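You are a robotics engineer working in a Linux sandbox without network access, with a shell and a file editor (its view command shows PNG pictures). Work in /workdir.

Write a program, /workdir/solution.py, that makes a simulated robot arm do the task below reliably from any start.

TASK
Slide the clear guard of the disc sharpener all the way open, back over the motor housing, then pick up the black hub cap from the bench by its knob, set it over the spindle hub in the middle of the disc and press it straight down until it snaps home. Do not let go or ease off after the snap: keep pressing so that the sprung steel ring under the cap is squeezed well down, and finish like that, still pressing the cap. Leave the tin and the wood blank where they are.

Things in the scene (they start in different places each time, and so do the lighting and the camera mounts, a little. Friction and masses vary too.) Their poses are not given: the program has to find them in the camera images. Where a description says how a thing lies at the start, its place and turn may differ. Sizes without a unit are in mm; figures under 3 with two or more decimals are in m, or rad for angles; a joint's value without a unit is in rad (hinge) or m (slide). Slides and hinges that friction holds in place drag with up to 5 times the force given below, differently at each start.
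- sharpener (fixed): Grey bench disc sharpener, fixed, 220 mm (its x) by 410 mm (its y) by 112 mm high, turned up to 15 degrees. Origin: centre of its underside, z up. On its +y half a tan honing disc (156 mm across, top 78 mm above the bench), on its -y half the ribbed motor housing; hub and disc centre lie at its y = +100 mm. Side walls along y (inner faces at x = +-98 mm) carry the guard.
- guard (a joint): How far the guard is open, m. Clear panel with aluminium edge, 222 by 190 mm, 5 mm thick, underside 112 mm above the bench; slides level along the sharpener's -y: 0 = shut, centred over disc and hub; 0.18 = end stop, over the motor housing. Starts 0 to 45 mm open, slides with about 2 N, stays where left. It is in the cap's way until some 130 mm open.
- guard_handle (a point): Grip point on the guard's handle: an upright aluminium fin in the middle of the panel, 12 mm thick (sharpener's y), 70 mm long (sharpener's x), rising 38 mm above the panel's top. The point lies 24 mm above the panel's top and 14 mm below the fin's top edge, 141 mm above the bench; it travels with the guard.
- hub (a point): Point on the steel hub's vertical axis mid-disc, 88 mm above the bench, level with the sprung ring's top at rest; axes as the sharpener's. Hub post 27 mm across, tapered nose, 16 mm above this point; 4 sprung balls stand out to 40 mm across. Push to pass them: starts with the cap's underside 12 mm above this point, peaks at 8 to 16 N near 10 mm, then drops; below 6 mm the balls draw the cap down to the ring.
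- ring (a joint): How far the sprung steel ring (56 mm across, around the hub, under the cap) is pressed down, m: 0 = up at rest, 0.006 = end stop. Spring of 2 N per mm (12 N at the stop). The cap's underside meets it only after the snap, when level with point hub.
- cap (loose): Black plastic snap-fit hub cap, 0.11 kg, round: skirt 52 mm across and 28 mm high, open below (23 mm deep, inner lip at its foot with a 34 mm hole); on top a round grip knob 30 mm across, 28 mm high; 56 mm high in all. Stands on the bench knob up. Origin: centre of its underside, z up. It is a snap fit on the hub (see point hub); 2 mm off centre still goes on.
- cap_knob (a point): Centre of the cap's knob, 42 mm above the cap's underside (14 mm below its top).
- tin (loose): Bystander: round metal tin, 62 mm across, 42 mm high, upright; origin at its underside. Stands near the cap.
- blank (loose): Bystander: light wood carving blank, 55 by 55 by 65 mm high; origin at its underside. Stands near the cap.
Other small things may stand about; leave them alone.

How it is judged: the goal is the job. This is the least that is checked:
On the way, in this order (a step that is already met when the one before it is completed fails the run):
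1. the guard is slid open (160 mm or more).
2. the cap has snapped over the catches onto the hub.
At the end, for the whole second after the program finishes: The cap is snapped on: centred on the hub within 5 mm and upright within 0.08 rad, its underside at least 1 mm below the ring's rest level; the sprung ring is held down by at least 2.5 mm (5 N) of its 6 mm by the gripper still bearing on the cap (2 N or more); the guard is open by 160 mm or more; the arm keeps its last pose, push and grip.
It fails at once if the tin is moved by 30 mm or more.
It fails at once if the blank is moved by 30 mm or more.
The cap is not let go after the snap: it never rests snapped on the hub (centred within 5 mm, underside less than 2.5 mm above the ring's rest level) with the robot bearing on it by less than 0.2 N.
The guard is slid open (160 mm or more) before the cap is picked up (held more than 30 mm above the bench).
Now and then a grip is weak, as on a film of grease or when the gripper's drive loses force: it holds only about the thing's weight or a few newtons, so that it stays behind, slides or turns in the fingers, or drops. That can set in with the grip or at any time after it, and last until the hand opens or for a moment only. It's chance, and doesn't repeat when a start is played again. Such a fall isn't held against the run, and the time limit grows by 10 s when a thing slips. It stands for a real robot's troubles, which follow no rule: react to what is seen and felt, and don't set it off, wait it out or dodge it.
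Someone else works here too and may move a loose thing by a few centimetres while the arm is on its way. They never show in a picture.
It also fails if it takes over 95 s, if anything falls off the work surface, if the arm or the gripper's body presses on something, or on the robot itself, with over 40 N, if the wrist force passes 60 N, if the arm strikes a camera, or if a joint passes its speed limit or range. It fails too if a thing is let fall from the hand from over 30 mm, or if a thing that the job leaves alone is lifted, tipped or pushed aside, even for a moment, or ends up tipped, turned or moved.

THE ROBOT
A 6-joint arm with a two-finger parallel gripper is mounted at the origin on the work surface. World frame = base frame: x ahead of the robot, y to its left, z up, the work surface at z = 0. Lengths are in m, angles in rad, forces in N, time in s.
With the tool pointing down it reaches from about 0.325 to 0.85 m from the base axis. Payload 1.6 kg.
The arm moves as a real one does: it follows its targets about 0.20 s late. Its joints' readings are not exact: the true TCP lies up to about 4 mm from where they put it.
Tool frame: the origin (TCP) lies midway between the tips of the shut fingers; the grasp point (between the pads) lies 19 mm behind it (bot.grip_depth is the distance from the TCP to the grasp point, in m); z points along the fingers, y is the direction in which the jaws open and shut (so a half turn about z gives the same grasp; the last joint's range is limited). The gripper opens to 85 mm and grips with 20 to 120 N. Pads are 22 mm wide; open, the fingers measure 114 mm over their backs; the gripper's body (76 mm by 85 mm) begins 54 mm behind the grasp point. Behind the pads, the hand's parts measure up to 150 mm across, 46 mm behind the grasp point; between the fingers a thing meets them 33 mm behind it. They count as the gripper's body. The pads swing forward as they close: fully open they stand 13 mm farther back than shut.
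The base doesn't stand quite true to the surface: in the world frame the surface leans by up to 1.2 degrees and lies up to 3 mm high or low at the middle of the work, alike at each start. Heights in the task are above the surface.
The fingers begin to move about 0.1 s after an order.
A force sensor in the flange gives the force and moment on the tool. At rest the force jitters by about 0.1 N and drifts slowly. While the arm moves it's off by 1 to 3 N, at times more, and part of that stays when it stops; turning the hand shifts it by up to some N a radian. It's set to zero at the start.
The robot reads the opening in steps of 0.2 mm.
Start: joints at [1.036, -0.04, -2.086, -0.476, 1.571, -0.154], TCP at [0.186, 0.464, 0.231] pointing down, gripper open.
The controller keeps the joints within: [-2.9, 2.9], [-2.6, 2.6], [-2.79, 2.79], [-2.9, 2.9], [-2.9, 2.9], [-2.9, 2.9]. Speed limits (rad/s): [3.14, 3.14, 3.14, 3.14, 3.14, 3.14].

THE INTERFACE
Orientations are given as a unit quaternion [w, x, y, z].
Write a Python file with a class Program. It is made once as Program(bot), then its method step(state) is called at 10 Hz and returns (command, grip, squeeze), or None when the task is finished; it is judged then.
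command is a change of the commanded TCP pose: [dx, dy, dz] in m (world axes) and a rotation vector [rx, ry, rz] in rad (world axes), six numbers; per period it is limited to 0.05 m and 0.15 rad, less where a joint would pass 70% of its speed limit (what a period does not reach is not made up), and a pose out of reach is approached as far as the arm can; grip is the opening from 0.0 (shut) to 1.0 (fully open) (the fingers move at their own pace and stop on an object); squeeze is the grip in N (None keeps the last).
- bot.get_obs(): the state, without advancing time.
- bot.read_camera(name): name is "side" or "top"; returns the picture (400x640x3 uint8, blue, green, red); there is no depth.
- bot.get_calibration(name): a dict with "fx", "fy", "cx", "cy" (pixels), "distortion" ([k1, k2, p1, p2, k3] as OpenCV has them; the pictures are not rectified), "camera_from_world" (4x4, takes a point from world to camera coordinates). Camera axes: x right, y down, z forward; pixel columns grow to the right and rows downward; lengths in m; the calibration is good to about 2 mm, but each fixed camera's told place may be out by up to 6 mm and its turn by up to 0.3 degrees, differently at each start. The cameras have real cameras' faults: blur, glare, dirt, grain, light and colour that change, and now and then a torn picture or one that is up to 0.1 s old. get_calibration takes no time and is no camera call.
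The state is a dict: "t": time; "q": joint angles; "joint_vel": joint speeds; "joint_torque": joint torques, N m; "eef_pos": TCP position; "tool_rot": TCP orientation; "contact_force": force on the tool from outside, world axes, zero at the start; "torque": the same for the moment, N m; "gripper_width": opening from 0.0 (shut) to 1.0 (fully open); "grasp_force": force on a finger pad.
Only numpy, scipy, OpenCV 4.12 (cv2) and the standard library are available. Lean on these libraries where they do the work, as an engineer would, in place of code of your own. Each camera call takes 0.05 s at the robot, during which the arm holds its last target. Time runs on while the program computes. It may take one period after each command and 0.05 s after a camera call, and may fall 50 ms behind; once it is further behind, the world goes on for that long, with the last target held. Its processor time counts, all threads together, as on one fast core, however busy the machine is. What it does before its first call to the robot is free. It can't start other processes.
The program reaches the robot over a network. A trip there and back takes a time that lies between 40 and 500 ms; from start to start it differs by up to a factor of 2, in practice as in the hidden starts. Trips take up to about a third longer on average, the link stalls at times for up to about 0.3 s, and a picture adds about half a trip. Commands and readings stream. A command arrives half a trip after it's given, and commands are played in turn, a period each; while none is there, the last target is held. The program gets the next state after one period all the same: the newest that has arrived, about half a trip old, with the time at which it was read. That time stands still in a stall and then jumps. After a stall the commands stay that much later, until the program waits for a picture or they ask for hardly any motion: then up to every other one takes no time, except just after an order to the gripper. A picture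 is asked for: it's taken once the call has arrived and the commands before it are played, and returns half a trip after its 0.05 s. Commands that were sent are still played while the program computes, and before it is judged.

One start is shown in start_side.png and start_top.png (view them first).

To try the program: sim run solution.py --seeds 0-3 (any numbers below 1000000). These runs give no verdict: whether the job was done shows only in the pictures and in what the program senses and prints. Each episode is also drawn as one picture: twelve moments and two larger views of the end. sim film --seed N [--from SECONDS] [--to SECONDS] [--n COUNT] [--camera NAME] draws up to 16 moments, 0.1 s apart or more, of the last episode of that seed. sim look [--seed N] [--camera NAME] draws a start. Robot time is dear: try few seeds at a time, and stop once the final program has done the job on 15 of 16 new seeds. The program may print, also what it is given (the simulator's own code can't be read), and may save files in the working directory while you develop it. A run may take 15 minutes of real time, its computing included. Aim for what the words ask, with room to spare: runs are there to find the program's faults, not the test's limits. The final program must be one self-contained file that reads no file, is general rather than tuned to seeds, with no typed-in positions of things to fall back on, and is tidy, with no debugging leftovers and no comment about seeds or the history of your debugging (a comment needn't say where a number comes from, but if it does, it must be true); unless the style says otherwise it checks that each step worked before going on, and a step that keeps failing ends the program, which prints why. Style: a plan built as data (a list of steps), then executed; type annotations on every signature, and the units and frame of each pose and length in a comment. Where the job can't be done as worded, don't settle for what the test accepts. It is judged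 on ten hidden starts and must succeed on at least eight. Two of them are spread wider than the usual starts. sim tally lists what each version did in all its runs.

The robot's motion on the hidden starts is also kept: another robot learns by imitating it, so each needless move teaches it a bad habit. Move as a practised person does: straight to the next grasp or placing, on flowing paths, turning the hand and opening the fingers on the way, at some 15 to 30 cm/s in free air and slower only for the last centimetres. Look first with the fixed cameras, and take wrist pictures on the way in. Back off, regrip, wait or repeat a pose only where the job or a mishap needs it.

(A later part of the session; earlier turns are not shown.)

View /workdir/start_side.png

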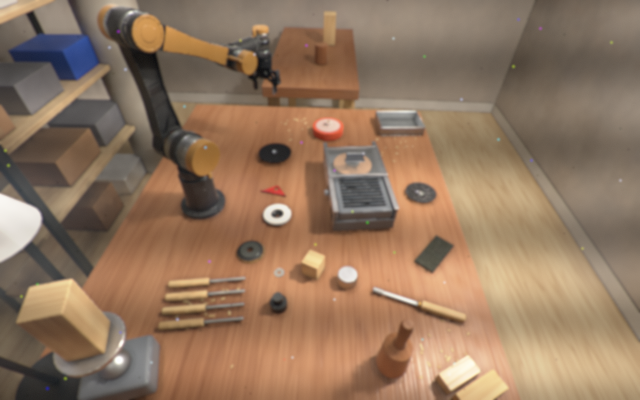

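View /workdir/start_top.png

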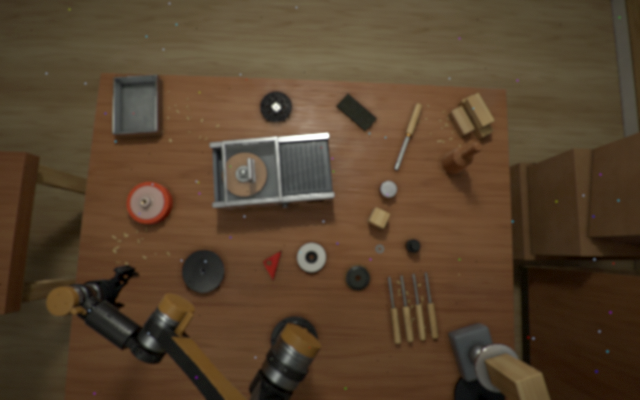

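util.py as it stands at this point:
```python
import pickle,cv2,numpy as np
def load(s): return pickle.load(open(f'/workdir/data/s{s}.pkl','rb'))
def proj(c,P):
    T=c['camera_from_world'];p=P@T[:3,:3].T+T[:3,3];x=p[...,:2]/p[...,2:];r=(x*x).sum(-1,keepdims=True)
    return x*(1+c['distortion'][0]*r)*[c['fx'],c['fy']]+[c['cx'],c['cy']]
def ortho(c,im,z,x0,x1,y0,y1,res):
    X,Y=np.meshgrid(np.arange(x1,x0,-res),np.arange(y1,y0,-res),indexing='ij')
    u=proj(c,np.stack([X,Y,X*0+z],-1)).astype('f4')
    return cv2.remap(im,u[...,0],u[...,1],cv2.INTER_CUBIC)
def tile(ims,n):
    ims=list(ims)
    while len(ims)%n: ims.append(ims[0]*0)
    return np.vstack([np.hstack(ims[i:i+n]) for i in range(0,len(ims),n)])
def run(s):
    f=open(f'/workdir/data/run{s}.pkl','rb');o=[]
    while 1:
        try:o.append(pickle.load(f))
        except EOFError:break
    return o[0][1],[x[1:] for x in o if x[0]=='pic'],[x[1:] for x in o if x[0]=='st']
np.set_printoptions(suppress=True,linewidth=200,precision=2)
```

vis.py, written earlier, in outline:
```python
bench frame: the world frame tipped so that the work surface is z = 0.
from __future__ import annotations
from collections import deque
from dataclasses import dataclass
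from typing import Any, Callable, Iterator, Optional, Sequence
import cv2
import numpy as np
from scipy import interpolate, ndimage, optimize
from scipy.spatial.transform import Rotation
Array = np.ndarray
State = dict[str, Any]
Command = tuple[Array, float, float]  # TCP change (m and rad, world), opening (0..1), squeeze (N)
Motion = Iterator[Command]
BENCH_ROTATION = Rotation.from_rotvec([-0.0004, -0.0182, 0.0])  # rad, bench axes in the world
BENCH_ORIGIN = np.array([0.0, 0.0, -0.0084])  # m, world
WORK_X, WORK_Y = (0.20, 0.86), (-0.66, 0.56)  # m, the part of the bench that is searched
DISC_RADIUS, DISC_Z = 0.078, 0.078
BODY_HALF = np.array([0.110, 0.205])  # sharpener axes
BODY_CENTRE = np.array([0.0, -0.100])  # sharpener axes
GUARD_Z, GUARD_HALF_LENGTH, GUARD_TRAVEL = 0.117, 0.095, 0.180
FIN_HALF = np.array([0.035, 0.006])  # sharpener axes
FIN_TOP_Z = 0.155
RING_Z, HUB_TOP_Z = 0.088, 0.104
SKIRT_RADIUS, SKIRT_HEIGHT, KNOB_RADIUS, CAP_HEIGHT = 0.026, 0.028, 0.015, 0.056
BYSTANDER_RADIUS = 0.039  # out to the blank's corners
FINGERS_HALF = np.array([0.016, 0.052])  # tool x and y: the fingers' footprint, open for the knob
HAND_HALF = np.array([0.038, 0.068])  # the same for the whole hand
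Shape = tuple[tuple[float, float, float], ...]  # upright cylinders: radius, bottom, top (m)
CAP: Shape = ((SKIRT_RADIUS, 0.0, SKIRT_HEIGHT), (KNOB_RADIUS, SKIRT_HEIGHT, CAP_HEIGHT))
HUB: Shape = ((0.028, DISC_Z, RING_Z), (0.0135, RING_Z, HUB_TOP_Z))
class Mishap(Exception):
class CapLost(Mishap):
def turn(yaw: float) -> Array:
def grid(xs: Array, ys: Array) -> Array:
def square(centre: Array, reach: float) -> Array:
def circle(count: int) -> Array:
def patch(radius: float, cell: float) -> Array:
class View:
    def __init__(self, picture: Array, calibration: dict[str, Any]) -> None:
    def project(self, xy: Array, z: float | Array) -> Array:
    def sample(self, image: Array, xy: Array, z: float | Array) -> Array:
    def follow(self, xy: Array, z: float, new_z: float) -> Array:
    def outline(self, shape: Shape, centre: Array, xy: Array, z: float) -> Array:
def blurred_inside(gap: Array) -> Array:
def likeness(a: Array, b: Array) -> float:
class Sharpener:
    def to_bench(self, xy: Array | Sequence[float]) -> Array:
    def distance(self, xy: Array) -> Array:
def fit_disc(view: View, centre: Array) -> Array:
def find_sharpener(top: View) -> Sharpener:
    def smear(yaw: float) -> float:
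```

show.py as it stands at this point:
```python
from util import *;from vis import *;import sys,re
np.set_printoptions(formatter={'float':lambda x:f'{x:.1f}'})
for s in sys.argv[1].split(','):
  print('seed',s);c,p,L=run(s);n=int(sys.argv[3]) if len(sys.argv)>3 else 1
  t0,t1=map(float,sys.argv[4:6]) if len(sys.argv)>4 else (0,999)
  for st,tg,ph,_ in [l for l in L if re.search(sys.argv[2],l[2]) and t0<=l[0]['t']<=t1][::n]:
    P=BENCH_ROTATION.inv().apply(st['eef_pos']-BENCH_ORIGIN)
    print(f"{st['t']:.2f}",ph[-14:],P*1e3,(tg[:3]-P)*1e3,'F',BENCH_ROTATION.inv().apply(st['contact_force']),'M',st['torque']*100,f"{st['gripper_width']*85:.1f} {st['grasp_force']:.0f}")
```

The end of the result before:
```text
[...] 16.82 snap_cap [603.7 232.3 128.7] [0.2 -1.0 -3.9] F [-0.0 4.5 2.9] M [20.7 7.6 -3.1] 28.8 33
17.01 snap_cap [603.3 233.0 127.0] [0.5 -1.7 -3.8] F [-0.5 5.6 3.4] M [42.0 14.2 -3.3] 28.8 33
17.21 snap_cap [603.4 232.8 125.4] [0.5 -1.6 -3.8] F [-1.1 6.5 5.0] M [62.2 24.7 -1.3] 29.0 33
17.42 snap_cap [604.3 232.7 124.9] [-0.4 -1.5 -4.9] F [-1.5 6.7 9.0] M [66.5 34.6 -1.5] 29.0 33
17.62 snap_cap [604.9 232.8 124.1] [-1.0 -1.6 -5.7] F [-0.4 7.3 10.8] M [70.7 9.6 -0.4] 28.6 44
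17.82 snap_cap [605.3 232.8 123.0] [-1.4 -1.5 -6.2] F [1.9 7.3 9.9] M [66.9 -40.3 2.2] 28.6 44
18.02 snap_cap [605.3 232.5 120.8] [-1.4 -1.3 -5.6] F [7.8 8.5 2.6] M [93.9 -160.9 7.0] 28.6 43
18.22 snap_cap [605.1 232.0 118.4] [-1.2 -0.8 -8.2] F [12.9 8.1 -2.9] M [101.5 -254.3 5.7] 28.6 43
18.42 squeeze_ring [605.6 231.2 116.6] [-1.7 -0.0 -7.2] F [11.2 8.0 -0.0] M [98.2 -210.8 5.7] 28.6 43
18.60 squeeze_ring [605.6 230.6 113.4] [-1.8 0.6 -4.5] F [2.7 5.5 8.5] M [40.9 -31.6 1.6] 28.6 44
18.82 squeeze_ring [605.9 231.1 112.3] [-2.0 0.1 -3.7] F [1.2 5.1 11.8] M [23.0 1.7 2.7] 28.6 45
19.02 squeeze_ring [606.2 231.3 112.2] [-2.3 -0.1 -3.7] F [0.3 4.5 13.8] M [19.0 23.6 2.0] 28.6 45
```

```bash
cd /workdir; cat > crops.py <<'E'
from util import *;from vis import *;import sys
o=[]
for s in sys.argv[1].split(','):
    c,p,L=run(s);I=L[-1][3];I0=L[0][3];print(s,'cap',I0['cap']*1e3,I['cap']*1e3,'fix',I['camera_fix']*1e3,'bias',I['side_bias']*1e3,len(p))
    for k,P,z in((0,I0['cap'],.03),(1,I0['cap'],.03),(2,I0['cap'],.03),(-1,I['sharpener'][:2],.1)):
        v=View(p[k][1],c[p[k][0]]);u=v.project(P,z).astype(int)
        im=cv2.resize(p[k][1][u[1]-40:u[1]+40,u[0]-40:u[0]+40],None,fx=5,fy=5,interpolation=cv2.INTER_CUBIC)
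        if k>=0:
            q=(I if k==2 else I0);q=q['cap']-q['camera_fix']+(q['side_bias'] if k else 0)
            for r,zz in((.026,0),(.015,.056)):cv2.polylines(im,[((v.project(q+circle(30)*r,zz)-u+40.5)*5).astype('i4')],True,(0,255,0))
        o.append(im)
cv2.imwrite('pics/a.png',tile(o,4))
E
python3 crops.py 0,1,3,4; for s in 0 1 3 4; do python3 show.py $s grasp_cap | tail -4;python3 show.py $s carry | head -10|tail -9; done; python3 show.py 0 'open_g|reach' 1 5.6 6.8
```

View /workdir/pics/a.png

```text
0 cap [ 506.21 -242.94] [ 506.75 -240.73] fix [-3.84  1.45] bias [-8.77 -5.02] 4
1 cap [ 454.96 -131.76] [ 453.29 -123.41] fix [ 3.43 -5.86] bias [  5.66 -21.58] 4
3 cap [ 507.   -225.01] [ 494.42 -185.11] fix [0.59 6.3 ] bias [ 1.65 -8.46] 4
4 cap [ 493.12 -440.73] [ 494.74 -433.42] fix [1.5 7. ] bias [-0.24 -2.1 ] 4
9.63 grasp_cap/hold [506.4 -240.5 35.9] [0.4 -0.3 -5.9] F [5.7 -6.3 -0.2] M [-22.3 -16.9 -5.9] 60.0 0
9.74 grasp_cap/hold [506.4 -240.7 32.0] [0.3 -0.0 -2.0] F [5.2 -6.4 -0.1] M [-22.1 -19.3 -9.3] 60.0 0
9.83 grasp_cap/hold [506.5 -240.8 30.8] [0.2 0.1 -0.8] F [5.6 -6.5 0.4] M [-21.6 -20.7 -7.2] 51.8 0
9.93 grasp_cap/hold [506.6 -240.8 30.3] [0.1 0.0 -0.3] F [5.8 -6.5 0.5] M [-22.6 -17.9 -8.5] 38.2 0
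10.04 carry_cap [506.8 -241.0 30.4] [-0.0 0.3 2.7] F [4.8 -6.6 3.0] M [-24.6 -15.5 -7.6] 28.6 40
10.13 carry_cap [506.8 -241.0 30.4] [-0.0 0.3 11.6] F [4.9 -6.6 3.6] M [-16.7 -8.2 -7.2] 28.6 40
10.24 carry_cap [506.8 -241.0 30.4] [-0.0 0.3 26.4] F [4.5 -6.3 5.3] M [-14.9 -1.9 -7.6] 28.6 40
10.33 carry_cap [506.8 -241.0 30.3] [-0.0 0.3 47.3] F [4.4 -6.2 5.6] M [-11.7 0.4 -7.3] 28.6 40
10.44 carry_cap [506.7 -241.0 30.4] [0.1 0.2 73.7] F [6.3 -6.7 2.6] M [-36.5 -36.3 -7.3] 28.6 40
10.54 carry_cap [505.4 -240.1 32.5] [1.4 -0.7 99.6] F [5.5 -6.3 -2.4] M [-20.5 -14.9 -7.8] 28.6 40
10.64 carry_cap [505.2 -239.9 41.2] [1.7 0.0 118.7] F [5.9 -7.5 -2.4] M [-23.4 -20.9 -7.8] 28.6 40
10.73 carry_cap [504.8 -239.5 53.4] [3.4 6.4 130.5] F [5.3 -6.6 -2.9] M [-23.2 -16.7 -7.1] 28.6 40
10.82 carry_cap [505.1 -239.5 69.0] [5.8 19.4 131.7] F [5.0 -7.2 -2.4] M [-23.3 -16.9 -7.5] 28.6 40
9.64 grasp_cap/hold [453.3 -122.5 35.7] [0.0 -0.9 -5.7] F [-3.7 -0.8 -0.2] M [-0.5 2.4 -1.7] 60.0 0
9.73 grasp_cap/hold [453.0 -123.4 32.2] [0.3 -0.0 -2.2] F [-3.7 -0.4 0.5] M [-1.5 3.5 0.7] 60.0 0
9.82 grasp_cap/hold [453.1 -123.7 31.0] [0.2 0.3 -1.0] F [-4.5 -2.0 0.7] M [-21.5 4.3 0.1] 53.1 0
9.93 grasp_cap/hold [453.2 -123.6 30.4] [0.1 0.2 -0.4] F [-3.9 -0.7 0.4] M [-9.5 -0.1 -1.3] 35.7 0
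10.03 carry_cap [453.5 -123.6 30.5] [-0.2 0.2 2.6] F [-4.1 -0.8 4.3] M [0.5 9.3 -0.8] 28.6 40
10.14 carry_cap [453.5 -123.6 30.4] [-0.2 0.2 11.3] F [-5.4 -0.6 6.3] M [10.3 33.1 -1.3] 28.6 40
10.23 carry_cap [453.5 -123.6 30.4] [-0.2 0.2 25.8] F [-5.6 -0.6 6.5] M [9.5 34.9 -1.0] 28.6 40
10.34 carry_cap [453.1 -123.4 30.5] [0.2 -0.0 46.2] F [-3.1 -1.0 -0.6] M [-3.1 -3.0 -1.0] 28.6 39
10.43 carry_cap [452.2 -123.0 33.2] [1.1 -0.4 69.5] F [-3.4 -0.4 -1.0] M [-1.8 0.7 -0.6] 28.6 40
10.53 carry_cap [451.8 -122.7 40.5] [1.4 -0.7 89.8] F [-3.9 -0.9 -1.9] M [-2.2 1.1 -0.3] 28.6 40
10.64 carry_cap [451.4 -122.4 56.0] [2.0 -0.3 101.8] F [-3.9 -1.0 -2.2] M [0.4 3.0 -0.6] 28.6 39
10.74 carry_cap [451.9 -122.5 75.6] [2.7 5.7 106.1] F [-3.5 -0.5 -2.0] M [-0.9 2.6 -0.6] 28.6 39
10.84 carry_cap [452.6 -122.6 99.6] [4.6 18.1 99.5] F [-4.3 0.1 -1.3] M [-0.4 3.5 -0.9] 28.6 39
9.66 grasp_cap/hold [494.5 -184.6 38.2] [-0.0 -0.5 -8.2] F [-0.2 -0.0 -0.5] M [-2.2 1.8 1.4] 60.0 0
9.76 grasp_cap/hold [494.4 -184.6 33.1] [0.0 -0.5 -3.1] F [-0.2 -0.2 -0.1] M [-0.0 1.4 0.2] 60.0 0
9.85 grasp_cap/hold [494.5 -184.7 31.3] [-0.1 -0.4 -1.3] F [-0.3 -0.0 -0.5] M [-1.7 2.6 -0.1] 54.2 0
9.95 grasp_cap/hold [494.5 -184.8 30.5] [-0.1 -0.3 -0.5] F [-0.2 -0.2 0.0] M [-0.7 1.8 -1.5] 39.5 0
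10.06 carry_cap [495.0 -184.6 30.6] [-0.5 -0.5 2.4] F [-0.5 0.5 3.2] M [0.9 -6.5 1.1] 27.9 39
10.16 carry_cap [495.0 -184.6 30.5] [-0.5 -0.5 11.2] F [-0.2 1.6 4.7] M [22.9 3.8 -2.0] 27.9 39
10.26 carry_cap [495.0 -184.6 30.5] [-0.6 -0.5 25.9] F [-0.6 1.5 5.6] M [24.8 9.2 -2.2] 27.9 39
10.36 carry_cap [494.9 -184.7 30.6] [-0.5 -0.4 46.3] F [0.9 0.2 2.9] M [4.3 -19.9 -0.1] 27.9 39
10.44 carry_cap [493.7 -184.3 31.3] [0.7 -0.8 71.7] F [-1.5 0.0 -2.8] M [2.4 4.0 1.0] 27.9 39
10.54 carry_cap [493.4 -184.1 37.9] [1.0 -1.0 92.8] F [0.1 0.2 -1.8] M [-0.4 0.4 -0.6] 27.9 39
10.64 carry_cap [492.7 -183.7 49.4] [1.7 -0.7 108.7] F [-0.8 -0.1 -3.2] M [1.6 3.0 1.0] 27.9 39
10.75 carry_cap [493.0 -183.7 68.6] [1.9 5.3 113.0] F [0.3 0.2 -3.3] M [-1.6 0.8 -0.1] 27.9 39
10.86 carry_cap [493.7 -183.9 93.6] [2.3 17.7 105.3] F [0.6 0.3 -2.3] M [-0.3 -0.6 -0.1] 27.9 39
10.03 grasp_cap/hold [493.9 -433.6 38.4] [0.9 0.2 -8.4] F [0.2 4.6 -0.6] M [12.3 -0.9 -4.6] 60.0 0
10.12 grasp_cap/hold [493.9 -433.8 33.5] [0.9 0.4 -3.5] F [0.5 4.4 0.2] M [12.2 -0.8 -3.6] 60.0 0
10.23 grasp_cap/hold [494.2 -433.8 31.2] [0.6 0.3 -1.2] F [0.8 5.1 -0.0] M [13.0 -1.2 -5.1] 56.5 0
10.34 grasp_cap/hold [494.2 -433.9 30.5] [0.6 0.5 -0.5] F [-1.8 1.4 0.3] M [-12.0 21.8 -4.6] 40.8 0
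10.44 carry_cap [494.4 -434.1 30.6] [0.3 0.7 3.0] F [1.9 2.7 1.7] M [-4.3 -14.6 -5.8] 28.6 39
10.52 carry_cap [494.4 -434.0 30.5] [0.3 0.6 11.4] F [0.1 4.1 3.1] M [7.6 3.6 -5.7] 28.6 40
10.64 carry_cap [494.4 -434.0 30.5] [0.3 0.6 26.2] F [-0.3 4.7 4.9] M [16.1 17.2 -4.4] 28.6 40
10.74 carry_cap [494.5 -434.0 30.5] [0.3 0.6 47.1] F [-0.5 4.7 5.5] M [15.1 16.3 -3.6] 28.6 40
10.84 carry_cap [493.6 -432.9 30.9] [1.1 -0.5 73.1] F [0.5 4.2 -1.7] M [14.3 2.6 -4.2] 28.6 40
10.92 carry_cap [493.6 -432.2 34.9] [1.1 -1.2 97.0] F [0.8 4.8 -2.5] M [14.1 -1.1 -3.6] 28.6 40
11.04 carry_cap [494.0 -431.1 49.3] [0.9 -1.4 110.5] F [0.7 5.2 -2.0] M [14.6 -2.7 -4.5] 28.6 40
11.13 carry_cap [494.2 -431.1 65.4] [1.9 5.3 118.4] F [0.8 4.9 -1.5] M [13.9 -1.2 -4.7] 28.6 40
11.24 carry_cap [494.7 -431.3 90.1] [3.7 18.4 110.5] F [0.0 4.6 -1.7] M [13.2 -2.2 -4.8] 28.6 40
seed 0
5.68 open_guard [547.2 4.2 128.1] [-1.6 -6.2 -0.1] F [9.0 -4.2 -2.1] M [17.1 -75.2 -12.6] 60.0 2
5.79 open_guard [546.9 2.9 128.1] [-1.6 -6.1 -0.1] F [9.2 -4.3 -1.9] M [19.6 -78.8 -12.7] 60.0 2
5.88 open_guard [546.8 2.5 128.1] [1.2 4.9 -0.1] F [14.0 -0.3 -5.1] M [74.0 -162.5 -19.9] 60.0 4
5.95 reach_cap/move [546.8 2.5 128.1] [1.2 4.9 2.9] F [17.8 2.0 -7.6] M [107.4 -219.6 -26.1] 60.0 6
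6.08 reach_cap/move [546.7 2.4 128.1] [1.3 4.9 11.6] F [21.8 7.2 -10.2] M [180.9 -292.9 -34.2] 60.0 8
6.18 reach_cap/move [546.7 2.4 128.1] [1.3 5.0 26.2] F [25.9 10.1 -12.6] M [227.9 -362.5 -43.9] 60.0 10
6.28 reach_cap/move [546.6 2.6 128.1] [1.3 4.1 42.8] F [14.7 -0.0 -3.3] M [80.7 -182.8 -23.5] 60.0 4
6.39 reach_cap/move [546.0 3.6 128.0] [0.7 -3.8 55.9] F [5.6 -7.0 -0.6] M [-22.2 -17.3 -9.5] 60.0 0
6.47 reach_cap/move [546.3 4.8 130.7] [-2.0 -19.2 62.4] F [5.1 -6.4 -0.3] M [-22.9 -17.6 -8.1] 60.0 0
6.59 reach_cap/move [547.1 5.9 140.3] [-6.1 -40.2 57.9] F [5.2 -6.9 -1.0] M [-24.1 -18.2 -8.7] 60.0 0
6.67 reach_cap/move [547.4 6.1 149.7] [-10.7 -66.4 50.3] F [5.9 -6.7 -0.8] M [-22.5 -16.3 -7.4] 60.0 0
6.79 reach_cap/move [547.5 4.9 167.5] [-15.3 -92.4 32.5] F [5.2 -6.6 -0.3] M [-22.3 -16.3 -9.4] 60.0 0
```

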